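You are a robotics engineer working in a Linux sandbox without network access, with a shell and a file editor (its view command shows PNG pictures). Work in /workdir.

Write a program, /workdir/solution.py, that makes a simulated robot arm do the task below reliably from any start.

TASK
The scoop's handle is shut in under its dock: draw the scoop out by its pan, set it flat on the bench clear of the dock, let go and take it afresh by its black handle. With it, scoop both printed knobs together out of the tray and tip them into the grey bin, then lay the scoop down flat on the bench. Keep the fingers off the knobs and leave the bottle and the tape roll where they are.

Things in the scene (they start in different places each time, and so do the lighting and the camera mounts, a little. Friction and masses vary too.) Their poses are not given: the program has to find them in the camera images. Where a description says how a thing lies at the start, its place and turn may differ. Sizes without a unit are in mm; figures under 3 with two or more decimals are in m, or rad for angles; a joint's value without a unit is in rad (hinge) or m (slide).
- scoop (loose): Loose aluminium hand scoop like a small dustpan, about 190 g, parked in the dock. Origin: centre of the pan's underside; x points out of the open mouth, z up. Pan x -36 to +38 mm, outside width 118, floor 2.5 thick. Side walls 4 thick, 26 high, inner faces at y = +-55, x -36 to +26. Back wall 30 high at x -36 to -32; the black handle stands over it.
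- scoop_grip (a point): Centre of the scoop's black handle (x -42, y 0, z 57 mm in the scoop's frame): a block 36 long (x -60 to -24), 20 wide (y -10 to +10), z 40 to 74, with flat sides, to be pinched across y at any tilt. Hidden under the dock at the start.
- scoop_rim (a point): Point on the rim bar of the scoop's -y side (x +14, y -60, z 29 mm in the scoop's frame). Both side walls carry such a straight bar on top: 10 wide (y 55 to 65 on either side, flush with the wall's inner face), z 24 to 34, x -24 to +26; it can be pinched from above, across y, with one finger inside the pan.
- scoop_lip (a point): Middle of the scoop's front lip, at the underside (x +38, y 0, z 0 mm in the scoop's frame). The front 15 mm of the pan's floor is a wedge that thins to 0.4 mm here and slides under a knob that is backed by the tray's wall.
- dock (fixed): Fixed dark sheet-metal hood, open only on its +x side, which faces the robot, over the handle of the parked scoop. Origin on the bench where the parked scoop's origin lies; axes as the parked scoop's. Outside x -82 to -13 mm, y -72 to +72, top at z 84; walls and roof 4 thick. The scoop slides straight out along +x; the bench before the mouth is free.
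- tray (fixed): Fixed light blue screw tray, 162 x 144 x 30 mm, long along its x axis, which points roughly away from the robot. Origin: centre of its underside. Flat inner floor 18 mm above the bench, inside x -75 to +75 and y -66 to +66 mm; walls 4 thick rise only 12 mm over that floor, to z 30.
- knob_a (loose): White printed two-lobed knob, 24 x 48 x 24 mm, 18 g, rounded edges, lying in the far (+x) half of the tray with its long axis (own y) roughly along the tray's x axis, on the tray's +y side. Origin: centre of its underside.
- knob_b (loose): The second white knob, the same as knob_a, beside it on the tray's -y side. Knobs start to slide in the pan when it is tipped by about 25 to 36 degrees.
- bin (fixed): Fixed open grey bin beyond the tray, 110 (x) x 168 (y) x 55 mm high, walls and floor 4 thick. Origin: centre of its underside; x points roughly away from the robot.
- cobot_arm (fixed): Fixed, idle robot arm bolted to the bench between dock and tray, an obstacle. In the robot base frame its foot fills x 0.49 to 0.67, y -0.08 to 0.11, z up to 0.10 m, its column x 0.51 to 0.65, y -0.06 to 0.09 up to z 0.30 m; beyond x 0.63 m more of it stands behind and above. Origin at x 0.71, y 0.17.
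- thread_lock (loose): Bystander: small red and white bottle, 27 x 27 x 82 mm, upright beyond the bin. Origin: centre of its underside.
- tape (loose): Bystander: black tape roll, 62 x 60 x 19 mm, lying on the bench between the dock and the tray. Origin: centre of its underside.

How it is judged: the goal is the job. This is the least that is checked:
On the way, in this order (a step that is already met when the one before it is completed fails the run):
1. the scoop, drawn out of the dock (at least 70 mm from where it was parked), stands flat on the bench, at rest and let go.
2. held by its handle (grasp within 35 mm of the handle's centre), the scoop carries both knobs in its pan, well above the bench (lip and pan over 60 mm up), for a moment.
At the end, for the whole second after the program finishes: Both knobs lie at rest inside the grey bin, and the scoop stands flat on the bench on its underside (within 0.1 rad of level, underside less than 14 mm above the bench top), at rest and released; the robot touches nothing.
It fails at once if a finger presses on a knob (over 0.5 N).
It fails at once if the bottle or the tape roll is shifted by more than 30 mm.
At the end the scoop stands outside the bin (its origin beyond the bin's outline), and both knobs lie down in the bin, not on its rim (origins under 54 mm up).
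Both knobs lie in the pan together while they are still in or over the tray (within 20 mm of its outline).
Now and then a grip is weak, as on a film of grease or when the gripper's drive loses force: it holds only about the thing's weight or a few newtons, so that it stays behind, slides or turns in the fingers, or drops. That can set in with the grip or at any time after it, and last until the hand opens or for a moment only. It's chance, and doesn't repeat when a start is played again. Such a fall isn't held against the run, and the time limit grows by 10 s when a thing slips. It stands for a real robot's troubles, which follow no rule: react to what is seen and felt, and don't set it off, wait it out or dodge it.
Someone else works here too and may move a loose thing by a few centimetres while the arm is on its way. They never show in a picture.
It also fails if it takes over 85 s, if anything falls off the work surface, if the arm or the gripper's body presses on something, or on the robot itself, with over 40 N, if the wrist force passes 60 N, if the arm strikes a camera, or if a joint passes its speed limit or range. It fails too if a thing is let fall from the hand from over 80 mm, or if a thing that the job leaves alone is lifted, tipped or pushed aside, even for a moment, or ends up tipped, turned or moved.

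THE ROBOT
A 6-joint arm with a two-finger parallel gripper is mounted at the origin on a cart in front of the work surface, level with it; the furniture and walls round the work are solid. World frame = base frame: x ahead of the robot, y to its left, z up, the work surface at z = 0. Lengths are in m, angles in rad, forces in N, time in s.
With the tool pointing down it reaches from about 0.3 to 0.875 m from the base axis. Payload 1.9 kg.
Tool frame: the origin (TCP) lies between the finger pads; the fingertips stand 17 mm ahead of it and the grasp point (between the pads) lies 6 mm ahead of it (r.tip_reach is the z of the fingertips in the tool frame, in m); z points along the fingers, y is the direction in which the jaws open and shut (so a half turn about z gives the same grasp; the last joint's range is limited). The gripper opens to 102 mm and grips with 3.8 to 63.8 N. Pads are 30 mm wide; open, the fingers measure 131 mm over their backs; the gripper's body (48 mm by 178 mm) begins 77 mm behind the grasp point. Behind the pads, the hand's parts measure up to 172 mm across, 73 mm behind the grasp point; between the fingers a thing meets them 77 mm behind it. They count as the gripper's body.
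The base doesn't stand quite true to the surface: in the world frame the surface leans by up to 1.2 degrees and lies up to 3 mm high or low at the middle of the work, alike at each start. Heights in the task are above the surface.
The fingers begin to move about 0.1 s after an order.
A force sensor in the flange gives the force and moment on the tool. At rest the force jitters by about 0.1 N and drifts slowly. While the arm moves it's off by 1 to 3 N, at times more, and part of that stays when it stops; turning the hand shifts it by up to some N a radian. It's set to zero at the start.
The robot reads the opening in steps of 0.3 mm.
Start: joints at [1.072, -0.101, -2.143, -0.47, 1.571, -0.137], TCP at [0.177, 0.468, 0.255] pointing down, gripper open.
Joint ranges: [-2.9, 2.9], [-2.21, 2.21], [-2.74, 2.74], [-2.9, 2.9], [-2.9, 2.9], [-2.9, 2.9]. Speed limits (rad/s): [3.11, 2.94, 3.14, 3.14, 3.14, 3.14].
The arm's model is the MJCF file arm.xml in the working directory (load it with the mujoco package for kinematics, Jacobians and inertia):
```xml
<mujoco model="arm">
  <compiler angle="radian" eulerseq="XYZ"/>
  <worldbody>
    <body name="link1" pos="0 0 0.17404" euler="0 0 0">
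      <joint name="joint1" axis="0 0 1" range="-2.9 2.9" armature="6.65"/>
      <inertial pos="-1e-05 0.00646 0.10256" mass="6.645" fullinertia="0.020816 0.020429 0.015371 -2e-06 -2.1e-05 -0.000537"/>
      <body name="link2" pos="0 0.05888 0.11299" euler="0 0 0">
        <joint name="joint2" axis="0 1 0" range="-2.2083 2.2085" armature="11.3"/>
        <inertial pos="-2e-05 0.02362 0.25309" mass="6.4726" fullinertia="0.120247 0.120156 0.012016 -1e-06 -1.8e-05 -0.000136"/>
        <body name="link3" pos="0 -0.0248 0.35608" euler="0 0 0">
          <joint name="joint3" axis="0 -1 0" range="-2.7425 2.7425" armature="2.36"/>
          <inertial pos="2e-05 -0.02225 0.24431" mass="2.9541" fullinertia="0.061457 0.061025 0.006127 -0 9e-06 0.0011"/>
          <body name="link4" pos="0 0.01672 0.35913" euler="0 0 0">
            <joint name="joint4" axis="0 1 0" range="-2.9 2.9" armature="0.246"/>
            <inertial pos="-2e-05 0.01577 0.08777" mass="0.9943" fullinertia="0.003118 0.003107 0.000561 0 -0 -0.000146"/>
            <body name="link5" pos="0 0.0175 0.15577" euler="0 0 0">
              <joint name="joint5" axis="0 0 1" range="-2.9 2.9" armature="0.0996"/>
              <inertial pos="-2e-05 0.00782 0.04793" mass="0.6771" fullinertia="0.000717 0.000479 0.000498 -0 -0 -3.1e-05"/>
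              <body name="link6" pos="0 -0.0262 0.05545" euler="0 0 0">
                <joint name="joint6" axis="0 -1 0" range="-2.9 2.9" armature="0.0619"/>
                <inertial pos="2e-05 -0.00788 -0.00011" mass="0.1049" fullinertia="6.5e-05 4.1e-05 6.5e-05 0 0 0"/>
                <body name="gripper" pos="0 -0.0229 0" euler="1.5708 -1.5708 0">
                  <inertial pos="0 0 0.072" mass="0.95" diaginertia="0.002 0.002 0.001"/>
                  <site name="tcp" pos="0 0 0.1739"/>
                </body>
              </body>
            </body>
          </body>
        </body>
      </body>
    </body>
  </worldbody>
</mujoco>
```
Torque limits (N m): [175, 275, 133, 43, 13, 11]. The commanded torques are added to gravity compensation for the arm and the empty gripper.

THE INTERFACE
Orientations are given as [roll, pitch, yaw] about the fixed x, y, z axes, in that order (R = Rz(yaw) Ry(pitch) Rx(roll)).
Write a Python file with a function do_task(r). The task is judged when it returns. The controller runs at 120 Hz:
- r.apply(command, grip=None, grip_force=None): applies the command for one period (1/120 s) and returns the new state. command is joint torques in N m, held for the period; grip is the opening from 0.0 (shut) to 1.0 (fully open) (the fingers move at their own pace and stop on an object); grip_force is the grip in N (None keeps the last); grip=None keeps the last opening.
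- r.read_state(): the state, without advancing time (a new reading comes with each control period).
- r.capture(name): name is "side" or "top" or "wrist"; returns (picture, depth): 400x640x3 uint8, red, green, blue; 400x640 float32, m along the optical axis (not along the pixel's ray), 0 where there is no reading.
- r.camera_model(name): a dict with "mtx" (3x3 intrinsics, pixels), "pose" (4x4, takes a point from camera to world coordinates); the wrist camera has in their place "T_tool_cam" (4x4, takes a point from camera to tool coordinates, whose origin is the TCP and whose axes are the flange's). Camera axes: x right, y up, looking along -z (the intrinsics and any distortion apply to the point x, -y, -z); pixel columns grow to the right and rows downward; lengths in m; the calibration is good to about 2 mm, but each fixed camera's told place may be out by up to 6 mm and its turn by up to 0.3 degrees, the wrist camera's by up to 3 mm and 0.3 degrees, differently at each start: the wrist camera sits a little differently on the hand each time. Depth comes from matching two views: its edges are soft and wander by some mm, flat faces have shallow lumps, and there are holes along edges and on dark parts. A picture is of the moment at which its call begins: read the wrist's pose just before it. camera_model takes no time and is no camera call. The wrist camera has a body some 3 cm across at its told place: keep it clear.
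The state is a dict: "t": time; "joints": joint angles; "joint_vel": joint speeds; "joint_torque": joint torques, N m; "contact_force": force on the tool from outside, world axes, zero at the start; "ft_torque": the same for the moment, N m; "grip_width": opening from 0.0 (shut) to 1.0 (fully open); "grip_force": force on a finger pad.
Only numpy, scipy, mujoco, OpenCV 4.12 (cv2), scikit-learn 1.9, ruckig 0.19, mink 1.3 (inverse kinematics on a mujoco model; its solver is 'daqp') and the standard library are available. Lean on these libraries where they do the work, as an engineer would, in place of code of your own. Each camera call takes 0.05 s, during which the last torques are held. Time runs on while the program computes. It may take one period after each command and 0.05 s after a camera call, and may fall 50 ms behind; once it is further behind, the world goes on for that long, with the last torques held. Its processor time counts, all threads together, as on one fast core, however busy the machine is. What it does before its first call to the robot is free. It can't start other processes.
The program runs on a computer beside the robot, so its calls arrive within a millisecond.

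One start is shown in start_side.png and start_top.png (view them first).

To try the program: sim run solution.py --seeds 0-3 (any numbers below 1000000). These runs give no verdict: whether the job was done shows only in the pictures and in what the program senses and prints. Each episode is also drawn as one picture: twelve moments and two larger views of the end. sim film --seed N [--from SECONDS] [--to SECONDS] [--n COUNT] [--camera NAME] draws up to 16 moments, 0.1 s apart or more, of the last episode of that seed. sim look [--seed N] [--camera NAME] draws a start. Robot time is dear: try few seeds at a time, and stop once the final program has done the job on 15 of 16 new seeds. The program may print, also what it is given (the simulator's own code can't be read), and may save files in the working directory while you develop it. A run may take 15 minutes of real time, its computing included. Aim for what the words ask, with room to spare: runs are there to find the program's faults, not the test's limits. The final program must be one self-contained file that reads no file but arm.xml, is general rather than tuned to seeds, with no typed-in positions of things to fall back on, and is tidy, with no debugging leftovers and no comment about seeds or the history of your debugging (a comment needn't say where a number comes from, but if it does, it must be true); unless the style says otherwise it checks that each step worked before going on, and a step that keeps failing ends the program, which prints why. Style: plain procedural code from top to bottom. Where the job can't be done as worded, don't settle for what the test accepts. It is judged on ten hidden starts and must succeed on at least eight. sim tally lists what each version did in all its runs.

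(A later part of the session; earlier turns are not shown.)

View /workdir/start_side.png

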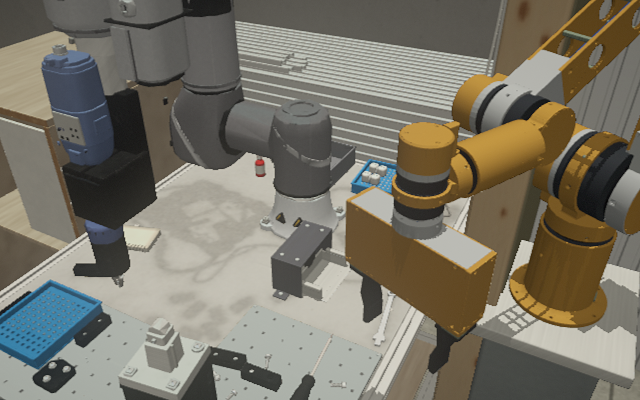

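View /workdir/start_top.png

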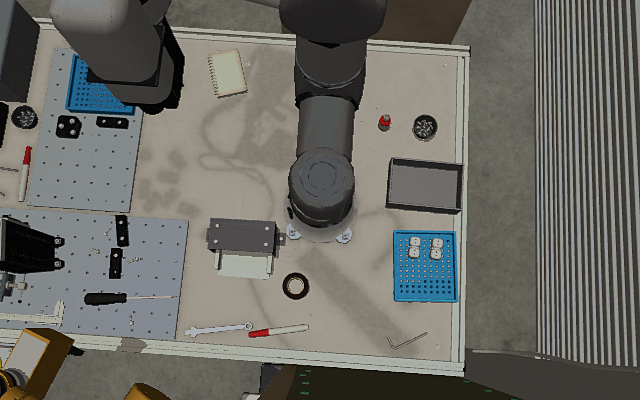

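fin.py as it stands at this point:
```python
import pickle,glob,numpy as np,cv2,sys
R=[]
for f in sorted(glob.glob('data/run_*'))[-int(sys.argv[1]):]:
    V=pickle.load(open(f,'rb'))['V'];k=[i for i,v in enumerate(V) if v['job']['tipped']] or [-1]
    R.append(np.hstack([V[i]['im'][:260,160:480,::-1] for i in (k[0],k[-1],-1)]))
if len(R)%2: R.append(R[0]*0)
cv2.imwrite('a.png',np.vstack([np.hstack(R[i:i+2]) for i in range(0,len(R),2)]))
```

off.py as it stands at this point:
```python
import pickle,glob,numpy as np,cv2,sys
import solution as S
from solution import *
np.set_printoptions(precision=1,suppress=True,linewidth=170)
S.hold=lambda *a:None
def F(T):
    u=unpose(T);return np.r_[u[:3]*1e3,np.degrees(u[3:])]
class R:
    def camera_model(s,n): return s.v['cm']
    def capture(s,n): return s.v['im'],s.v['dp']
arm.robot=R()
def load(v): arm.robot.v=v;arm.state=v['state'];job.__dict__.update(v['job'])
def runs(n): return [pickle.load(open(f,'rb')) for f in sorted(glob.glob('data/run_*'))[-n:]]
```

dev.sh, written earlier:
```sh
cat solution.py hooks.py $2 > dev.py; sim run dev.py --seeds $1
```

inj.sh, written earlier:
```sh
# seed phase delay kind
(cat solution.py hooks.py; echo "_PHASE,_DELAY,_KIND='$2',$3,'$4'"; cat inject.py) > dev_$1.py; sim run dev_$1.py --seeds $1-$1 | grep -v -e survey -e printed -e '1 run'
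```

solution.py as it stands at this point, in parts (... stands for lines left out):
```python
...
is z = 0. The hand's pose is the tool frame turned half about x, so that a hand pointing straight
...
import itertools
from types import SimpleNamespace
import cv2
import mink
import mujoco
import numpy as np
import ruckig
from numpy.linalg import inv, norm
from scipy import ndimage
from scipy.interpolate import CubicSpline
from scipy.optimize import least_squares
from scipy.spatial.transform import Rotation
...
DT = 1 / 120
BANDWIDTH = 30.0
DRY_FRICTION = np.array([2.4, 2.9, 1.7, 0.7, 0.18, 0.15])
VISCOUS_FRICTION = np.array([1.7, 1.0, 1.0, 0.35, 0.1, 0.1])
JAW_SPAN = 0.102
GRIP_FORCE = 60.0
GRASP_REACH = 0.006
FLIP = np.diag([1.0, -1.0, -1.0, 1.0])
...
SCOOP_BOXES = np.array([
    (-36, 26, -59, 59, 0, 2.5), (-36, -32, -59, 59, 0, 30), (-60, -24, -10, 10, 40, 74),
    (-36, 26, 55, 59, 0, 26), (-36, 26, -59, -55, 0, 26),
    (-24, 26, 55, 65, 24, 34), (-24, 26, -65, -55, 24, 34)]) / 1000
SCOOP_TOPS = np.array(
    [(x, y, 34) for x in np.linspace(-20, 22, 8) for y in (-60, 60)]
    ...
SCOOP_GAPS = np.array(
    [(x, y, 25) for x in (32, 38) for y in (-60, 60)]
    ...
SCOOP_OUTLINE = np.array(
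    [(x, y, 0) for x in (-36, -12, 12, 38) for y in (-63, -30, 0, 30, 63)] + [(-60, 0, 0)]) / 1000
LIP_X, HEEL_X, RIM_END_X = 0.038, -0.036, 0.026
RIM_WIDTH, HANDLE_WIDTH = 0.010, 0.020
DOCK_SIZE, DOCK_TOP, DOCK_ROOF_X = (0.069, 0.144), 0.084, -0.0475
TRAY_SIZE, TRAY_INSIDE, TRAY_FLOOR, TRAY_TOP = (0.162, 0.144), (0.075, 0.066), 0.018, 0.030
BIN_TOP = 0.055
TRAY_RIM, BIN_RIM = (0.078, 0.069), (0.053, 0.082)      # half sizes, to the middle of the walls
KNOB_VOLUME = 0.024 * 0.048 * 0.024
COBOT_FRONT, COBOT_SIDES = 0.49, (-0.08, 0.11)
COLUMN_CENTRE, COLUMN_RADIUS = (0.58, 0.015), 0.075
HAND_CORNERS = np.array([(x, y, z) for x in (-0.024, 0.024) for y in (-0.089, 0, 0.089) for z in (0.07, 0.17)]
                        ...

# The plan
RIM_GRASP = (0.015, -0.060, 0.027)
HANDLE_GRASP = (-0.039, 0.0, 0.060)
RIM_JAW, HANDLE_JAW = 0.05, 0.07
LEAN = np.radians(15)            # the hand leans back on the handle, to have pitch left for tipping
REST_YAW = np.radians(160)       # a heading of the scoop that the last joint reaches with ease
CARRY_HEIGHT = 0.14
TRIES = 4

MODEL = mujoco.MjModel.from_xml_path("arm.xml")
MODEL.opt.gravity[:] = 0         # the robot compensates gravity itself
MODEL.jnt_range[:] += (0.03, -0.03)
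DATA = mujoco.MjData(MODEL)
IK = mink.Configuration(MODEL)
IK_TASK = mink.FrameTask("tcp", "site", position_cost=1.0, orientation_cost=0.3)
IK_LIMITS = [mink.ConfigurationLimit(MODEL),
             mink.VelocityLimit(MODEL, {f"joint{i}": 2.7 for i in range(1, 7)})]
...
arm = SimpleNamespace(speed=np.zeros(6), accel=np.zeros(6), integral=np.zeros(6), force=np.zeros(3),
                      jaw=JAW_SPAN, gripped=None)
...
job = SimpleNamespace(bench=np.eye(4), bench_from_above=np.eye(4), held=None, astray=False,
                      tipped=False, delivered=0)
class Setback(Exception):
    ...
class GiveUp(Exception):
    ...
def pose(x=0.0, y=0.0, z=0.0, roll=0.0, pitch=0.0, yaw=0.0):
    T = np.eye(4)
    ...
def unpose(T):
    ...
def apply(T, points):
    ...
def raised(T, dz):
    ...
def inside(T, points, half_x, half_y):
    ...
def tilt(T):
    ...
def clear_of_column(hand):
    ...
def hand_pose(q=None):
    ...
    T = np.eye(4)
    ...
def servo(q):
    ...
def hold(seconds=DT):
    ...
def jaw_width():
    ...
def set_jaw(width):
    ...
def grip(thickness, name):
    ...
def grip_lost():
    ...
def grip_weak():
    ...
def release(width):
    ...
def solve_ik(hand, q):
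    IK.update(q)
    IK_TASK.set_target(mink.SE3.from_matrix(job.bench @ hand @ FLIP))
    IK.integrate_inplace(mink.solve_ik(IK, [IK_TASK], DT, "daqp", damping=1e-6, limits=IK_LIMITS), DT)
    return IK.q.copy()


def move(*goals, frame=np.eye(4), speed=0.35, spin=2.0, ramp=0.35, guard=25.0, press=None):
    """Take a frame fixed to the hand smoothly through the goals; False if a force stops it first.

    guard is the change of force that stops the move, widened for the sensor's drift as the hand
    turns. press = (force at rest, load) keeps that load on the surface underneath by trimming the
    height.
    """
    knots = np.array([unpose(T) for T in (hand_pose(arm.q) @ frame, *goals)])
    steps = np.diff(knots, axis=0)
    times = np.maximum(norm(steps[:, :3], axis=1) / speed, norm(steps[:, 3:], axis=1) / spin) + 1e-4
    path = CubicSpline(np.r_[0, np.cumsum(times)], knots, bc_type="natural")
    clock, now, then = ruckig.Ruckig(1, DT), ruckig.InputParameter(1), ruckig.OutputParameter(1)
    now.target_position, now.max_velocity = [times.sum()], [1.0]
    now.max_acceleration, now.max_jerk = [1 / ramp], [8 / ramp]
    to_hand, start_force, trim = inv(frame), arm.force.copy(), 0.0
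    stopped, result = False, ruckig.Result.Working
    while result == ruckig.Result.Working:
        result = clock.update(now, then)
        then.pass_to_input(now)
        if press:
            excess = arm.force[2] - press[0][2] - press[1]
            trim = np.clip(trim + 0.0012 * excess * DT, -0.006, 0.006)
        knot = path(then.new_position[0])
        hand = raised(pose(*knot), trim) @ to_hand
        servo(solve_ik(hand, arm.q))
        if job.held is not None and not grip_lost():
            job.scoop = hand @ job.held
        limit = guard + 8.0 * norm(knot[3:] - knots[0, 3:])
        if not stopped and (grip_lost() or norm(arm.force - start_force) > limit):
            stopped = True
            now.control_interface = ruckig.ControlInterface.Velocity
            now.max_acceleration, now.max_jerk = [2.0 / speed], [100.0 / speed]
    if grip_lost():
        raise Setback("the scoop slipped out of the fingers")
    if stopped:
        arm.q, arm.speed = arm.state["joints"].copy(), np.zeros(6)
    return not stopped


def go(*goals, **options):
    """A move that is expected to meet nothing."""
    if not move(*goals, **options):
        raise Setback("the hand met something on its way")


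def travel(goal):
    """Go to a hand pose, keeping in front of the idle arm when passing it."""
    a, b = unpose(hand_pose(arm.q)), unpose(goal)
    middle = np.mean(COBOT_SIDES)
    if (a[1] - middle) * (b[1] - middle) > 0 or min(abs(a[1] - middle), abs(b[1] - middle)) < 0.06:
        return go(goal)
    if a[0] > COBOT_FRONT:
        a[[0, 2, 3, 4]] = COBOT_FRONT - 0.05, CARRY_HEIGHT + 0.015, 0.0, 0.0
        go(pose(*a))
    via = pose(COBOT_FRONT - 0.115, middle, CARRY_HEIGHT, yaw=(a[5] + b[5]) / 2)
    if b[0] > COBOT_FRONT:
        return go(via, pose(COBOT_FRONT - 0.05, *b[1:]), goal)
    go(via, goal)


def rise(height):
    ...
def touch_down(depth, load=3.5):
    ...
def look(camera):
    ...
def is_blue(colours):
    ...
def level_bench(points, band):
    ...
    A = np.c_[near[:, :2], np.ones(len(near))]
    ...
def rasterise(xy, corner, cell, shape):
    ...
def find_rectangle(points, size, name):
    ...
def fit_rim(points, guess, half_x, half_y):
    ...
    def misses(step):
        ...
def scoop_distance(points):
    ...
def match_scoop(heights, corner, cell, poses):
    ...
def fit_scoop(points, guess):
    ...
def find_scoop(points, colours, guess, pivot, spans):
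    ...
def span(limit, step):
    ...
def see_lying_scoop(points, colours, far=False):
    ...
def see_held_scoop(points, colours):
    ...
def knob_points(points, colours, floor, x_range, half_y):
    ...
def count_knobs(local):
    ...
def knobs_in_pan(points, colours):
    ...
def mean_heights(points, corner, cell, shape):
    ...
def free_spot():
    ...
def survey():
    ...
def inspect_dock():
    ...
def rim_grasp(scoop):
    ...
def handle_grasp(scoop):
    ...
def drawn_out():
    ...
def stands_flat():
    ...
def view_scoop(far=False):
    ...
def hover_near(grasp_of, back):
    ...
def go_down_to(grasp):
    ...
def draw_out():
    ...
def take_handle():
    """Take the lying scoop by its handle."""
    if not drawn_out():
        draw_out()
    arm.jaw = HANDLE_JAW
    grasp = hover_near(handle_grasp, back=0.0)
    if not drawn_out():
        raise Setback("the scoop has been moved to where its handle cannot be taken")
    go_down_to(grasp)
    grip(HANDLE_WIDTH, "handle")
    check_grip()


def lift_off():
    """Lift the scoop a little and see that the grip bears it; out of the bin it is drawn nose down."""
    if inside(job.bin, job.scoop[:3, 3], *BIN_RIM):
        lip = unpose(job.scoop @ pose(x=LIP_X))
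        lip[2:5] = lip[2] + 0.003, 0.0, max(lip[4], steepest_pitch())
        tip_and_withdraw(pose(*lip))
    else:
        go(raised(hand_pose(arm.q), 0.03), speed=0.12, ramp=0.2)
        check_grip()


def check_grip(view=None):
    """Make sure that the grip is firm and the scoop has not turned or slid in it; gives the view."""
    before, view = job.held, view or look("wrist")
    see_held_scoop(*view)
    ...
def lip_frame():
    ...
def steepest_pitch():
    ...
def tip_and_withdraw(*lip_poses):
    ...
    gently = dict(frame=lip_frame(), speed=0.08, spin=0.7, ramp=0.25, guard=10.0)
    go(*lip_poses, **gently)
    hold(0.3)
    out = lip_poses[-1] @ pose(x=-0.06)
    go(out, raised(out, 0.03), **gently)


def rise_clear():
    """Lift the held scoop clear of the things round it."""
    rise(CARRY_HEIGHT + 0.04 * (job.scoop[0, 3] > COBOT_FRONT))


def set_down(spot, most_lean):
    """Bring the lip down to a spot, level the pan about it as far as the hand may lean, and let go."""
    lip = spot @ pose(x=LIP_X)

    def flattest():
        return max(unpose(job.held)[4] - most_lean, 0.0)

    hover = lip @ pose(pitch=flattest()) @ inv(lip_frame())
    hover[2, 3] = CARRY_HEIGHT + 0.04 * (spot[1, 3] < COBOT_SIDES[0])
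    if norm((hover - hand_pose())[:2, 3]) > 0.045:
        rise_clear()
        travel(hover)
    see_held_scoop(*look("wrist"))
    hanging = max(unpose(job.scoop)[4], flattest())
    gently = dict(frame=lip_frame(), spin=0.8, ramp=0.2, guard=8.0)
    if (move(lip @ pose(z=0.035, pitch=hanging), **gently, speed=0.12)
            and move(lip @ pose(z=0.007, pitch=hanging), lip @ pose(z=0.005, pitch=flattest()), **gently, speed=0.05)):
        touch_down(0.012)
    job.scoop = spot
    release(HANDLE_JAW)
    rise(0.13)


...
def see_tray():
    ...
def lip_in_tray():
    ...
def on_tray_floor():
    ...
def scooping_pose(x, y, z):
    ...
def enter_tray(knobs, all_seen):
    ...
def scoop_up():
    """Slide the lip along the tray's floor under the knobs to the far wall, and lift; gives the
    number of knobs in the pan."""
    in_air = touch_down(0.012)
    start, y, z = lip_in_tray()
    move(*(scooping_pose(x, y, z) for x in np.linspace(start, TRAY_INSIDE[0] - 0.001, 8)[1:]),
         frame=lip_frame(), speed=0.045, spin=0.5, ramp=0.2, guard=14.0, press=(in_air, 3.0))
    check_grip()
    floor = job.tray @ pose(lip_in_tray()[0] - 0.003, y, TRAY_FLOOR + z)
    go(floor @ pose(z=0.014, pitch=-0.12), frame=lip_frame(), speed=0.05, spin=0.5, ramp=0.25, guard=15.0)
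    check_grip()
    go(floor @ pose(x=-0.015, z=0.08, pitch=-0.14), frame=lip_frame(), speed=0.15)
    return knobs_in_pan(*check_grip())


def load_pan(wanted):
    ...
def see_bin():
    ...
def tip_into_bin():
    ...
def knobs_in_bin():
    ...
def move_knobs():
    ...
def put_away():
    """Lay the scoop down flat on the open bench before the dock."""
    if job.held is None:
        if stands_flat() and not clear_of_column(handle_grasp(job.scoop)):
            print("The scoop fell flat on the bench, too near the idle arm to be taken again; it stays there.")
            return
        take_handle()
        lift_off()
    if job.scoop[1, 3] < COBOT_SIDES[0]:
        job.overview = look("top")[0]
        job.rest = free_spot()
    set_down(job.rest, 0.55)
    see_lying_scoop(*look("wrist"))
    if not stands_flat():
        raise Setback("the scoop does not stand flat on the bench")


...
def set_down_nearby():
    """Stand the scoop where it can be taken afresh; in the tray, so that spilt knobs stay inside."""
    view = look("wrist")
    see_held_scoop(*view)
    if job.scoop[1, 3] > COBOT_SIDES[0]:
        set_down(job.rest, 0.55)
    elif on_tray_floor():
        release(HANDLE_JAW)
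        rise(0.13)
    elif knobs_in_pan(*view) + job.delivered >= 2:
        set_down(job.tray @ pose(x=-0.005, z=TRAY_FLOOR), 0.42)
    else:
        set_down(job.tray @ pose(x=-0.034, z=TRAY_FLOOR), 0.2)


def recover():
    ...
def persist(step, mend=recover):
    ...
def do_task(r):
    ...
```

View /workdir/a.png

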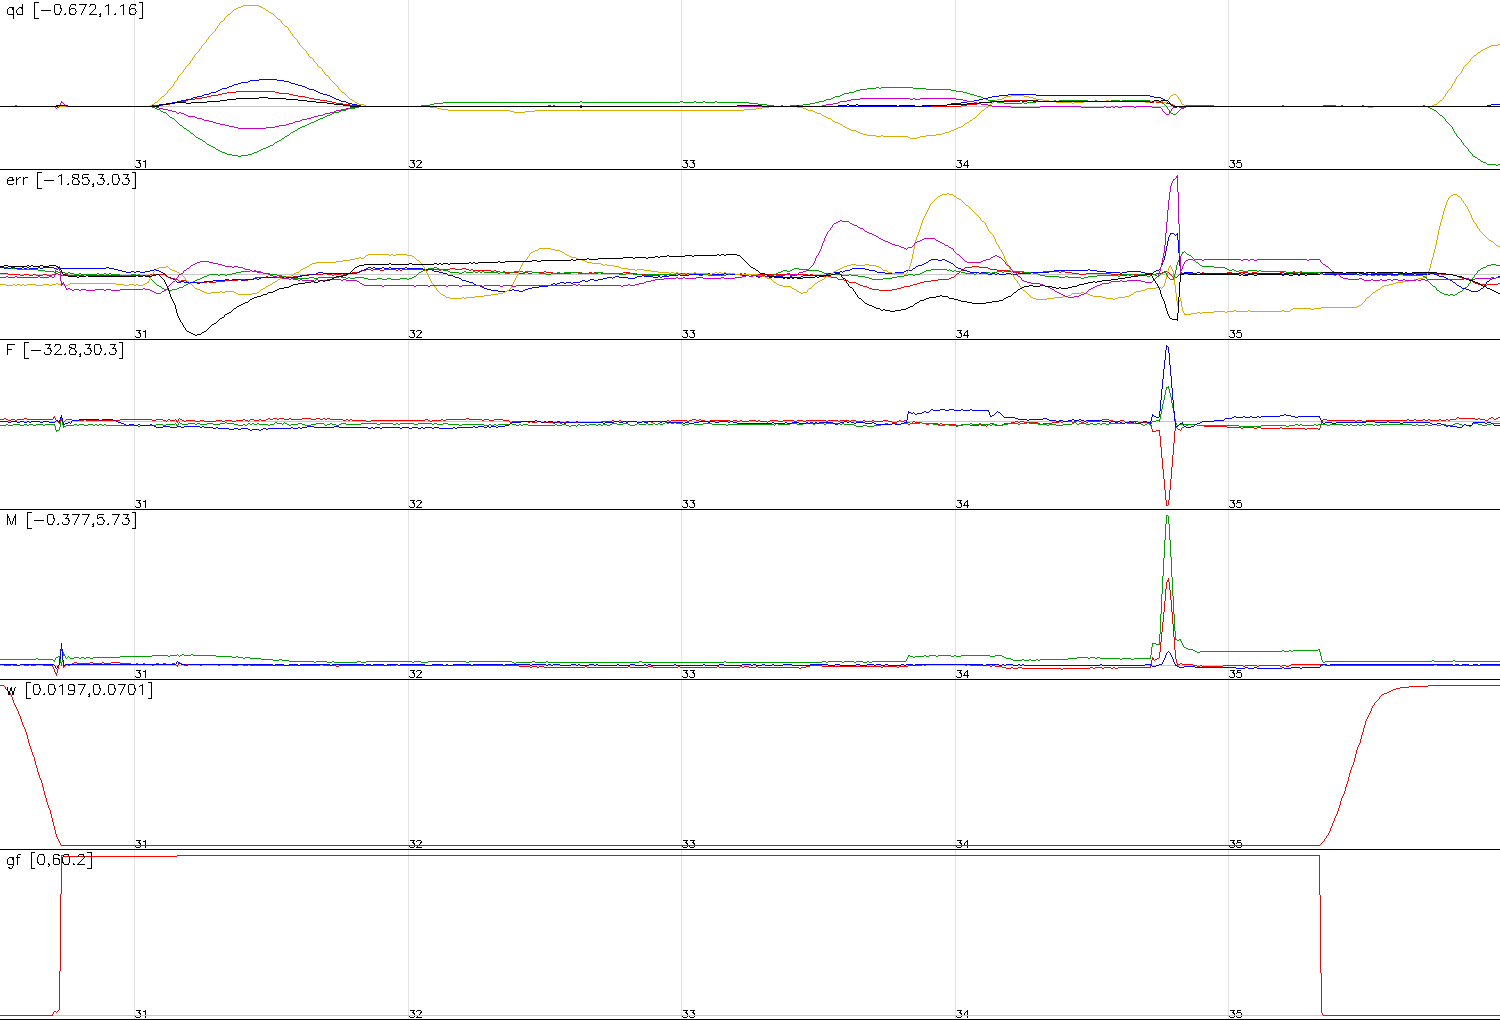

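```bash
cd /workdir; cat ed.py - > e1.py <<'E'
rep('guard=25.0, press=None):','guard=25.0, press=None, firm=False):')
rep('''    height.
    """''','''    height. With firm, a weak grip stops the move too.
    """''')
rep('if not stopped and (grip_lost() or norm(','if not stopped and (grip_lost() or (firm and grip_weak()) or norm(')
rep('''    if stopped:
        arm.q,''','''    if stopped and firm:
        raise Setback("the grip gave way or the scoop caught on something")
    if stopped:
        arm.q,''')
cut('    start, y, z = lip_in_tray()','    check_grip()\n    floor','''    check_grip()
    start, y, z = lip_in_tray()
    near_wall = TRAY_INSIDE[0] - 0.012
    slide = dict(frame=lip_frame(), spin=0.5, ramp=0.2, guard=12.0, press=(in_air, 3.0))
    if start > near_wall or move(*(scooping_pose(x, y, z) for x in np.linspace(start, near_wall, 8)[1:]),
                                 speed=0.045, **slide):
        move(scooping_pose(TRAY_INSIDE[0] - 0.001, y, lip_in_tray()[2]), speed=0.02, **slide)
''')
rep('''    go(floor @ pose(x=-0.015, z=0.08, pitch=-0.14), frame=lip_frame(), speed=0.15)''','''    go(floor @ pose(x=-0.025, z=0.075, pitch=-0.14), frame=lip_frame(), speed=0.15, firm=True)''')
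cut('    if (move(lip @ pose(z=0.035','        touch_down(0.012)\n    job.scoop = spot','''    height = np.clip((inv(lip) @ job.scoop @ pose(x=LIP_X))[2, 3], 0.007, 0.035)
    if (move(lip @ pose(z=height, pitch=hanging), **gently, speed=0.12)
            and move(lip @ pose(z=0.007, pitch=hanging), lip @ pose(z=0.005, pitch=flattest()), **gently, speed=0.05)):
''')
rep('''        set_down(job.tray @ pose(x=-0.005, z=TRAY_FLOOR), 0.42)''','''        set_down(job.tray @ pose(x=np.clip(lip_in_tray()[0], 0.03, 0.05) - LIP_X, z=TRAY_FLOOR), 0.42)''')
rep('''        set_down(job.rest, 0.55)
    elif on_tray_floor():
        release(HANDLE_JAW)
        rise(0.13)
''','''        set_down(job.rest, 0.55)
    elif on_tray_floor():
        release(HANDLE_JAW)
        rise(0.13)
''')
rep('''    if norm((hover - hand_pose())[:2, 3]) > 0.045:
        rise_clear()
        travel(hover)
    see_held_scoop(*look("wrist"))
''','''    if norm((lip - job.scoop @ pose(x=LIP_X))[:2, 3]) > 0.05:
        rise_clear()
        travel(hover)
        see_held_scoop(*look("wrist"))
''')
rep('''    elif knobs_in_pan(*view) + job.delivered >= 2:''','''    elif knobs_in_pan(*view) > 0:''')
open('solution.py','w').write(s)
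E
python3 e1.py; rm a.png; bash inj.sh 19 scoop_up 5.0 weak; bash inj.sh 21 scoop_up 5.5 weak; bash inj.sh 23 scoop_up 0.1 weak;  python3 fin.py 3
```

View /workdir/a.png

```text
seed 19: ran (51.78 s)
  peaks (forces smoothed over 0.04 s; joint_speed as a share of its limit): {'wrist_N': 5.66, 'joint_speed': 0.81}
      2.0 (0.08) see_lying_scoop [549.1 232.9   0.2  -0.    0.3 178.5] 0.55
      3.1 (0.08) see_lying_scoop [548.7 233.2   0.1   0.   -0.  178.9] 0.45
     11.4 (0.08) see_lying_scoop [380.6 210.2   0.6   0.   -0.6 159.8] 0.97
     12.2 (0.08) see_lying_scoop [380.5 209.9   0.5   0.1  -0.6 160.2] 0.96
     24.1 INJECT weak
    move_knobs: the grip gave way or the scoop caught on something
     24.3 held [ 21.8   1.6 -74.1  -0.4  15.1  -0.9] -> [ 15.9   2.2 -75.8  -0.   19.7   0. ] 0.91
     28.1 (0.08) see_lying_scoop [ 444.2 -212.9   18.2    0.1   -0.2   -5.6] 0.93
     28.9 (0.08) see_lying_scoop [ 442.9 -212.8   17.9    0.     0.    -5.8] 0.88
     50.3 (0.08) see_lying_scoop [380.1 212.3   0.6   0.2  -0.7 160.6] 0.94
    Done: both knobs are in the bin and the scoop stands on the bench.
    weak [(24.1, 26.2)] counts [0.06, 2.01, 2.05, 2.01, 1.8] max|q| [1.07, 0.78, 2.69, 1.85, 1.83, 2.61] maxgap 0.06
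seed 19 drawn, picture: /workdir/pics/film_59_19.png
seed 21: ran (53.0 s)
  peaks (forces smoothed over 0.04 s; joint_speed as a share of its limit): {'wrist_N': 4.44, 'joint_speed': 0.79}
      2.2 (0.08) see_lying_scoop [601.7 218.3   0.2  -0.1   0.4 186.5] 0.59
      3.1 (0.08) see_lying_scoop [601.1 218.8   0.   -0.   -0.4 187.6] 0.49
     11.5 (0.08) see_lying_scoop [411.8 212.1   0.3  -0.4  -0.5 159.4] 0.99
     12.3 (0.08) see_lying_scoop [412.9 211.5   0.6  -0.3  -0.6 159.5] 0.94
     24.6 INJECT weak
    move_knobs: the grip gave way or the scoop caught on something
     24.9 held [ 22.7   0.2 -74.4  -0.2  14.9  -0.3] -> [ 17.    0.1 -76.   -0.1  19.3   0.2] 0.87
     29.1 (0.08) see_lying_scoop [ 450.9 -212.3   16.7   -0.1   -0.1   -5.1] 0.94
     29.9 (0.08) see_lying_scoop [ 449.7 -212.1   17.    -0.    -0.3   -5.7] 0.91
     51.5 (0.08) see_lying_scoop [413.2 213.3   0.6  -0.4  -0.6 159.9] 0.96
    Done: both knobs are in the bin and the scoop stands on the bench.
    weak [(24.7, 27.2)] counts [0.0, 1.97, 2.01, 2.03, 1.74] max|q| [1.07, 0.8, 2.66, 1.84, 1.83, 2.61] maxgap 0.06
seed 21 drawn, picture: /workdir/pics/film_60_21.png
seed 23: ran (48.12 s)
  peaks (forces smoothed over 0.04 s; joint_speed as a share of its limit): {'wrist_N': 3.41, 'joint_speed': 0.76}
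      2.1 (0.08) see_lying_scoop [593.7 219.3   0.3  -0.    0.4 181.6] 0.5
      3.3 (0.08) see_lying_scoop [593.4 219.1   0.3  -0.1  -0.  180.6] 0.43
     11.7 (0.08) see_lying_scoop [417.2 224.    0.1  -0.5  -0.4 160.2] 0.99
     12.6 (0.08) see_lying_scoop [419.  223.3  -0.3  -0.3   0.  160. ] 0.97
     19.6 INJECT weak
     21.2 held [ 22.5   0.3 -74.2  -0.2  15.1  -0.5] -> [ 30.6   0.2 -71.3  -0.1   8.8  -0.4] 0.95
    move_knobs: the scoop shifted in the fingers
     23.1 (0.08) see_lying_scoop [ 424.2 -236.1   16.5    0.1    0.2   -3.7] 0.99
     24.0 (0.08) see_lying_scoop [ 423.2 -236.2   16.3    0.    -0.1   -4.1] 0.97
     46.6 (0.08) see_lying_scoop [416.  224.9  -0.4  -0.3   0.2 160.4] 0.97
    Done: both knobs are in the bin and the scoop stands on the bench.
    weak [(19.6, 21.4)] counts [0.05, 2.04, 2.05, 1.84] max|q| [1.07, 0.87, 2.63, 1.76, 1.83, 2.6] maxgap 0.06
seed 23 drawn, picture: /workdir/pics/film_61_23.png
```

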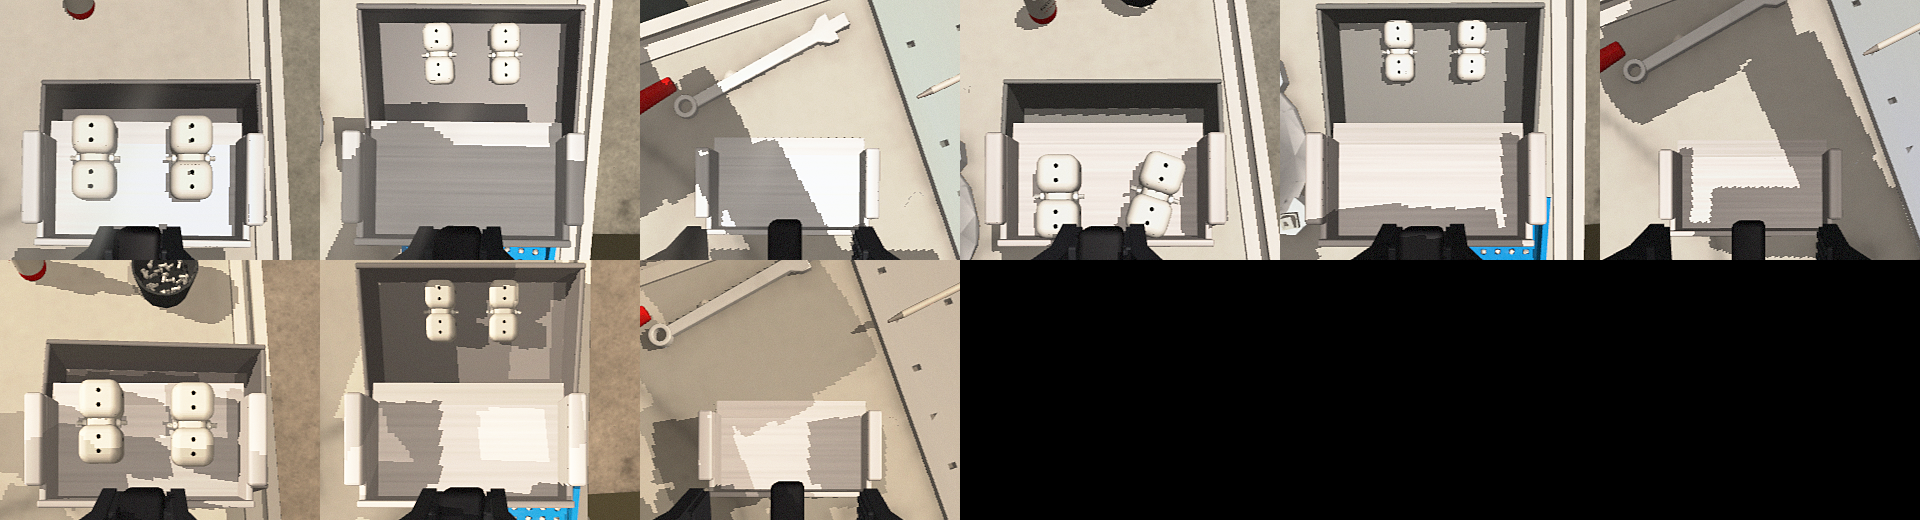

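```bash
cd /workdir; python3 - <<'E'
import re
s=open('solution.py').read()
for n in set(re.findall(r'\b[A-Z][A-Z_]{2,}\b',s))|set(re.findall(r'def (\w+)',s)):
    if len(re.findall(r'\b'+n+r'\b',s))<2: print('single use:',n)
print(max(map(len,s.splitlines())),len(s.splitlines()))
E
sim run solution.py --seeds 1000-1007
```

```text
single use: HSV
single use: do_task
119 925
seed 1000: ran (40.22 s)
  peaks (forces smoothed over 0.04 s; joint_speed as a share of its limit): {'wrist_N': 4.57, 'joint_speed': 0.71}
  printed:
    Done: both knobs are in the bin and the scoop stands on the bench.
seed 1001: ran (40.38 s)
  peaks (forces smoothed over 0.04 s; joint_speed as a share of its limit): {'wrist_N': 3.38, 'joint_speed': 0.81}
  printed:
    Done: both knobs are in the bin and the scoop stands on the bench.
seed 1002: ran (50.85 s)
  peaks (forces smoothed over 0.04 s; joint_speed as a share of its limit): {'wrist_N': 44.98, 'joint_speed': 0.78}
  printed:
    move_knobs: the grip has gone weak
    move_knobs: the scoop shifted in the fingers
    put_away: the hand met something on its way
    put_away: the scoop is not to be seen in the hand
    put_away: the scoop is not to be seen in the hand
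    put_away: the scoop is not to be seen in the hand
    put_away: the scoop slipped out of the fingers
    Stopped: put_away keeps failing: the scoop slipped out of the fingers
seed 1003: ran (40.44 s, 0.05 s of it while the program computed)
  peaks (forces smoothed over 0.04 s; joint_speed as a share of its limit): {'wrist_N': 5.24, 'joint_speed': 0.78}
  printed:
    Done: both knobs are in the bin and the scoop stands on the bench.
seed 1004: ran (40.89 s, 0.05 s of it while the program computed)
  peaks (forces smoothed over 0.04 s; joint_speed as a share of its limit): {'wrist_N': 4.66, 'joint_speed': 0.75}
  printed:
    Done: both knobs are in the bin and the scoop stands on the bench.
seed 1005: ran (41.38 s, 0.05 s of it while the program computed)
  peaks (forces smoothed over 0.04 s; joint_speed as a share of its limit): {'wrist_N': 5.94, 'joint_speed': 0.77}
  printed:
    Done: both knobs are in the bin and the scoop stands on the bench.
seed 1006: ran (40.68 s)
  peaks (forces smoothed over 0.04 s; joint_speed as a share of its limit): {'wrist_N': 7.11, 'joint_speed': 0.78}
  printed:
    Done: both knobs are in the bin and the scoop stands on the bench.
seed 1007: ran (40.05 s, 0.05 s of it while the program computed)
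  peaks (forces smoothed over 0.04 s; joint_speed as a share of its limit): {'wrist_N': 5.88, 'joint_speed': 0.78}
  printed:
    Done: both knobs are in the bin and the scoop stands on the bench.
seed 1000 drawn, picture: /workdir/pics/film_69_1000.png
seed 1001 drawn, picture: /workdir/pics/film_69_1001.png
seed 1002 drawn, picture: /workdir/pics/film_69_1002.png
seed 1003 drawn, picture: /workdir/pics/film_69_1003.png
seed 1004 drawn, picture: /workdir/pics/film_69_1004.png
seed 1005 drawn, picture: /workdir/pics/film_69_1005.png
seed 1006 drawn, picture: /workdir/pics/film_69_1006.png
seed 1007 drawn, picture: /workdir/pics/film_69_1007.png
8 run
```

View /workdir/pics/film_69_1002.png

```bash
cd /workdir; sim film --seed 1002 --from 42.5 --to 50.8 --n 16 --camera wrist; sim film --seed 1002 --from 42.5 --to 50.8 --n 16 --camera side;python3 -c "
import cv2,numpy as np,glob,os
f=sorted(glob.glob('pics/part_*_1002.png'),key=os.path.getmtime)[-2:];cv2.imwrite('a.png',np.vstack([cv2.imread(x) for x in f]))"
```

View /workdir/a.png

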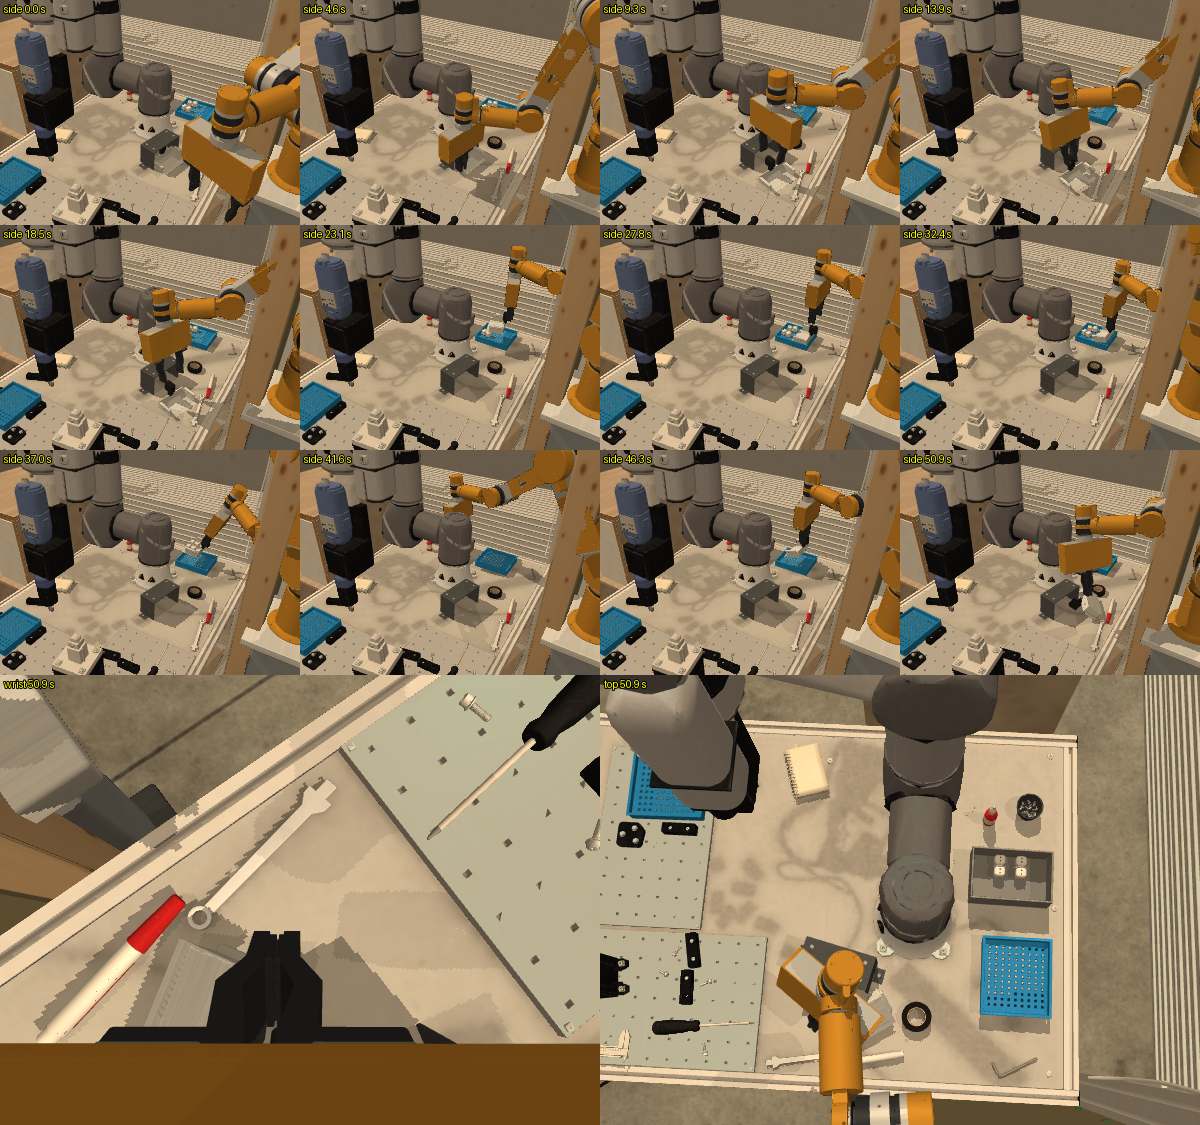

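```text
picture: /workdir/pics/part_10_1002.png
picture: /workdir/pics/part_11_1002.png
```

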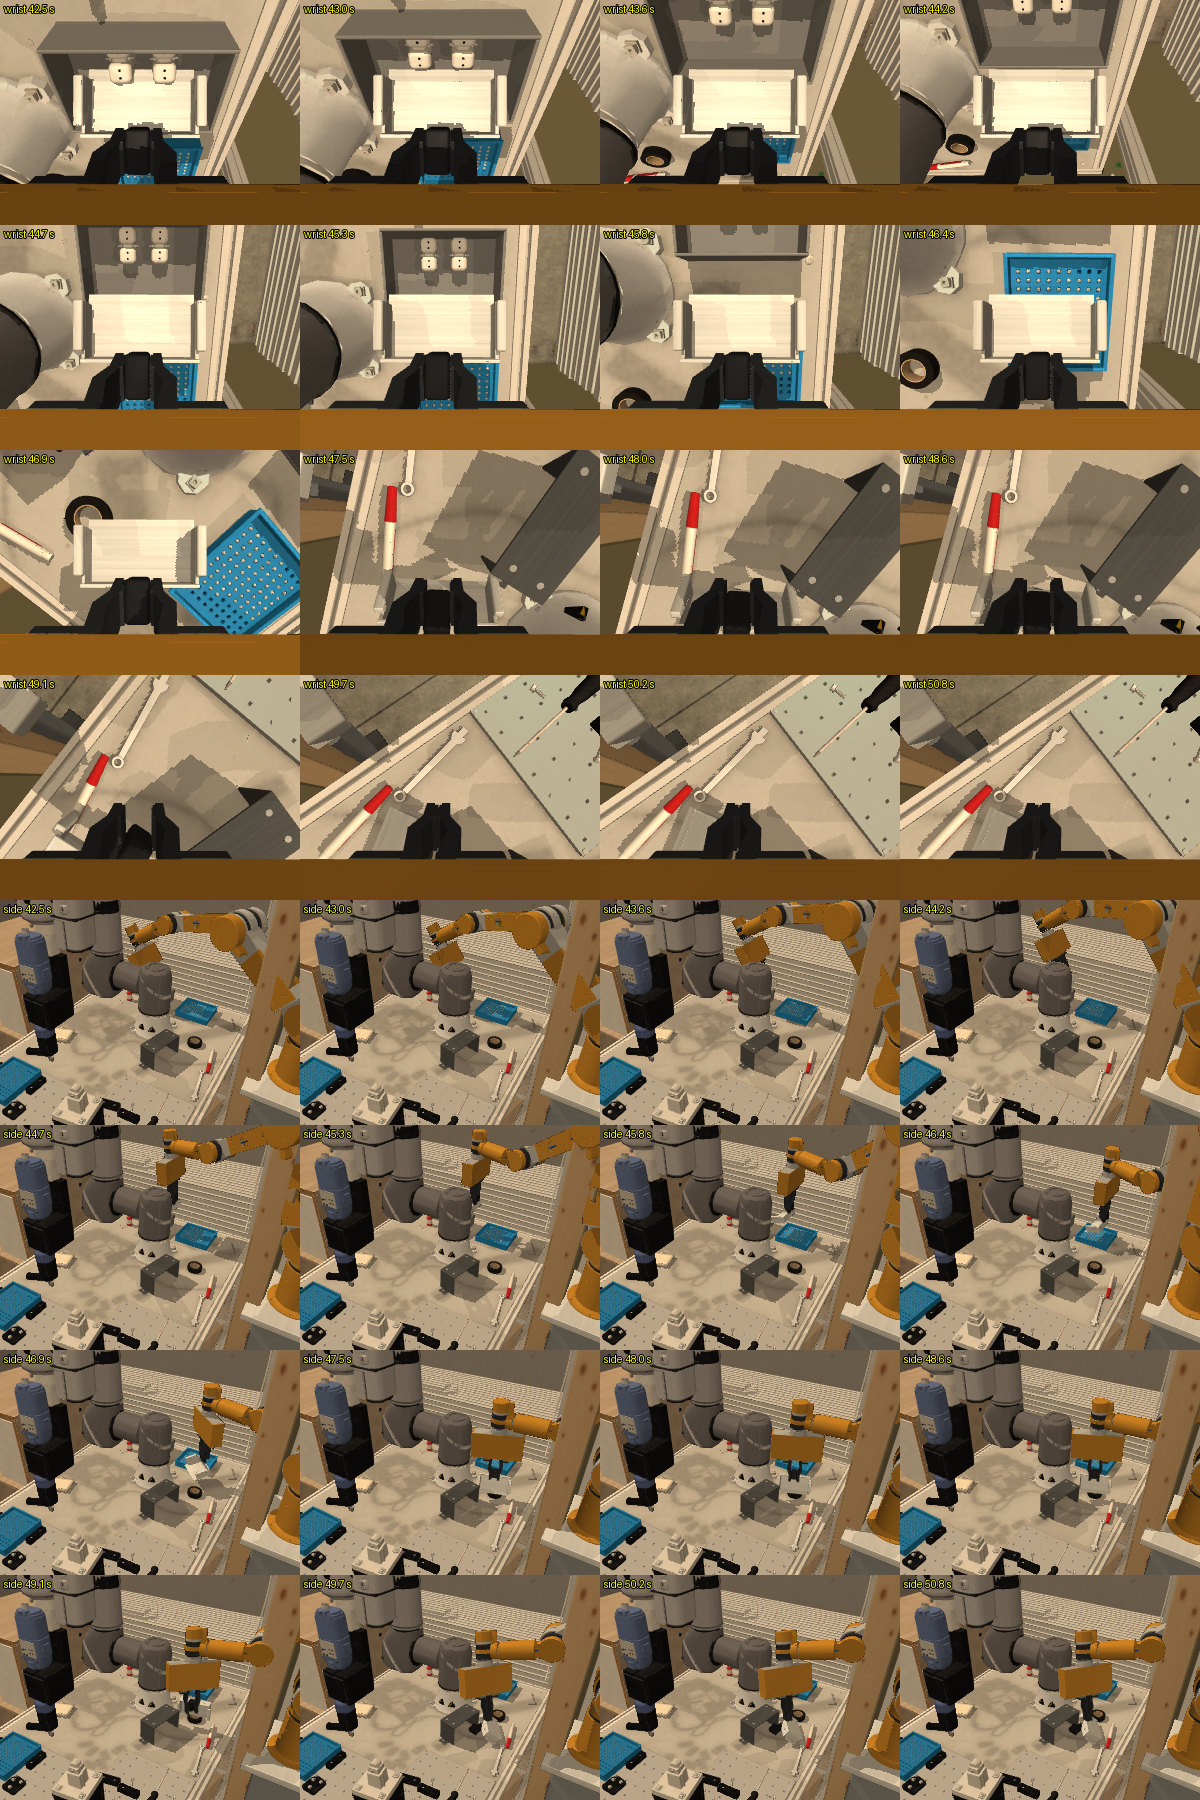

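```bash
cd /workdir; cat ed.py - > e1.py <<'E'
rep('CARRY_HEIGHT = 0.14\n','CARRY_HEIGHT = 0.14              # of the hand: the scoop passes over the tape roll and the tray\nHIGH_CARRY_HEIGHT = 0.2          # it passes over the dock and the bin too\n')
rep('''def travel(goal):''','''def carry_height(T):
    """The hand's height for carrying the scoop at T: low, unless the bin or the dock is in the way."""
    if T[1, 3] < COBOT_SIDES[0]:
        return HIGH_CARRY_HEIGHT if T[0, 3] > COBOT_FRONT else CARRY_HEIGHT
    corners = apply(job.dock, np.array([(-DOCK_SIZE[0], side * DOCK_SIZE[1], 0) for side in (-1, 1)]) / 2)
    return HIGH_CARRY_HEIGHT if corners[:, 0].min() < COBOT_FRONT + 0.03 else CARRY_HEIGHT


def travel(goal):''')
rep('''    via = pose(COBOT_FRONT - 0.115, middle, CARRY_HEIGHT, yaw=(a[5] + b[5]) / 2)
''','''    via = pose(COBOT_FRONT - 0.115, middle, yaw=(a[5] + b[5]) / 2)
    via[2, 3] = carry_height(via)
''')
cut('def rise_clear','def set_down(','')
rep('''    hover[2, 3] = CARRY_HEIGHT + 0.04 * (spot[1, 3] < COBOT_SIDES[0])
''','''    hover[2, 3] = max(carry_height(spot), min(hand_pose()[2, 3], 0.18) * (spot[1, 3] < COBOT_SIDES[0]))
''' if False else '''    hover[2, 3] = max(carry_height(spot), 0.18 if spot[1, 3] < COBOT_SIDES[0] else 0.0)
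''')
s=s.replace('rise_clear()','rise(carry_height(job.scoop))')
open('solution.py','w').write(s)
E
python3 e1.py
cat > t7.py <<'E'
from off import *
from scipy.interpolate import CubicSpline
rng=np.random.default_rng(0);cur=[None];path=[]
S.hand_pose=lambda q=None:cur[0];arm.q=None
def mv(*goals,frame=np.eye(4),speed=.35,spin=2.,**k):
    kn=np.array([unpose(T) for T in (cur[0]@frame,*goals)]);st=np.diff(kn,axis=0);t=np.maximum(norm(st[:,:3],axis=1)/speed,norm(st[:,3:],axis=1)/spin)+1e-4
    c=CubicSpline(np.r_[0,np.cumsum(t)],kn,bc_type='natural');path.extend(pose(*c(u))@inv(frame) for u in np.linspace(0,t.sum(),30));cur[0]=path[-1];return True
S.move=mv
P=np.array([(x,y,z) for x in np.linspace(-36,38,5) for y in np.linspace(-65,65,7) for z in (0,34 if x<26 else 0)]+[(-60,0,40)])/1e3
def box(p,lo,hi): return norm(np.maximum(np.maximum(lo-p,p-hi),0),axis=1).min()
res=[]
for i in range(400):
    px,py,yaw=rng.uniform(.425,.66),rng.uniform(.17,.25),np.pi+rng.uniform(-.4,.27)
    job.parked=pose(px,py,yaw=yaw);job.dock=job.parked@pose(x=-.0475,yaw=np.pi);o=(job.parked@pose(x=.083))[:2,3]
    rest=pose(min(o[0],.415),rng.uniform(.2,.23) if o[0]>.415 else o[1],yaw=REST_YAW)
    tray=pose(rng.uniform(.42,.515),rng.uniform(-.24,-.18),yaw=rng.uniform(-.1,.1));job.scoop=rest;g=handle_grasp(rest);held=inv(g)@rest
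    for droop in (0,.3):
        H=held@pose(*HANDLE_GRASP,pitch=droop)@inv(pose(*HANDLE_GRASP));path.clear();cur[0]=raised(g,.03)
        S.rise(carry_height(rest));n=len(path);S.travel(tray@pose(x=-.055,z=.17))
        cur[0]=pose(tray[0,3]+.1,tray[1,3]+.01,.2);h=g.copy();h[2,3]=carry_height(rest);S.travel(h)
        W=np.vstack([apply(T@H,P) for T in path[n:]]);C=np.vstack([apply(T,HAND_CORNERS) for T in path])
        res.append((box(apply(inv(job.parked),W),np.array([-.082,-.072,0]),np.array([-.013,.072,.084])),box(W,np.array([.49,-.08,0]),np.array([.67,.11,.1])),norm(C[:,:2]-COLUMN_CENTRE,axis=1).min()-COLUMN_RADIUS,W[:,2].min(),px,py,yaw/1e3*57.3,droop/1e3))
res=np.array(res)*1e3
for j,n in enumerate(['dock','foot','column','height']): print(n,res[res[:,j].argmin()],np.percentile(res[:,j],5).round(1))
E
python3 t7.py; bash dev.sh 1002-1002
```

```text
dock [ 22.6  29.1  36.8  57.2 435.5 193.7 160.8   0.3] 36.7
foot [ 37.3   4.4  27.2  71.1 427.8 208.6 164.1   0. ] 9.4
column [175.5   8.6  21.1  55.7 639.6 239.2 170.7   0. ] 25.0
height [122.4  21.6  32.6  41.1 606.3 201.9 161.7   0.3] 41.2
seed 1002: ran (40.92 s)
  peaks (forces smoothed over 0.04 s; joint_speed as a share of its limit): {'wrist_N': 6.95, 'joint_speed': 0.78}
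  printed:
      0.2 (0.18) survey [427.7 167.6   0.    0.    0.  165.5] [ 473.8 -205.1    0.     0.     0.    -0.1] [ 676.9 -186.     0.     0.     0.    -0.5]
      1.9 (0.08) see_lying_scoop [426.3 175.4   0.2  -0.    0.  165.2] 0.5
      2.8 (0.08) see_lying_scoop [426.8 175.7   0.1   0.1   0.2 165.6] 0.41
     10.6 (0.08) see_lying_scoop [358.5 238.8  -0.   -0.    0.2 160. ] 0.96
     11.4 (0.08) see_lying_scoop [359.6 238.6  -0.2  -0.   -0.  160. ] 0.97
     39.4 (0.08) see_lying_scoop [359.  245.   -0.1   0.   -0.  160.4] 0.94
    Done: both knobs are in the bin and the scoop stands on the bench.
    weak [] counts [0.0, 2.07, 2.02, 1.86] max|q| [1.07, 0.94, 2.6, 1.76, 1.84, 2.54] maxgap 0.06
seed 1002 drawn, picture: /workdir/pics/film_70_1002.png
1 run
```

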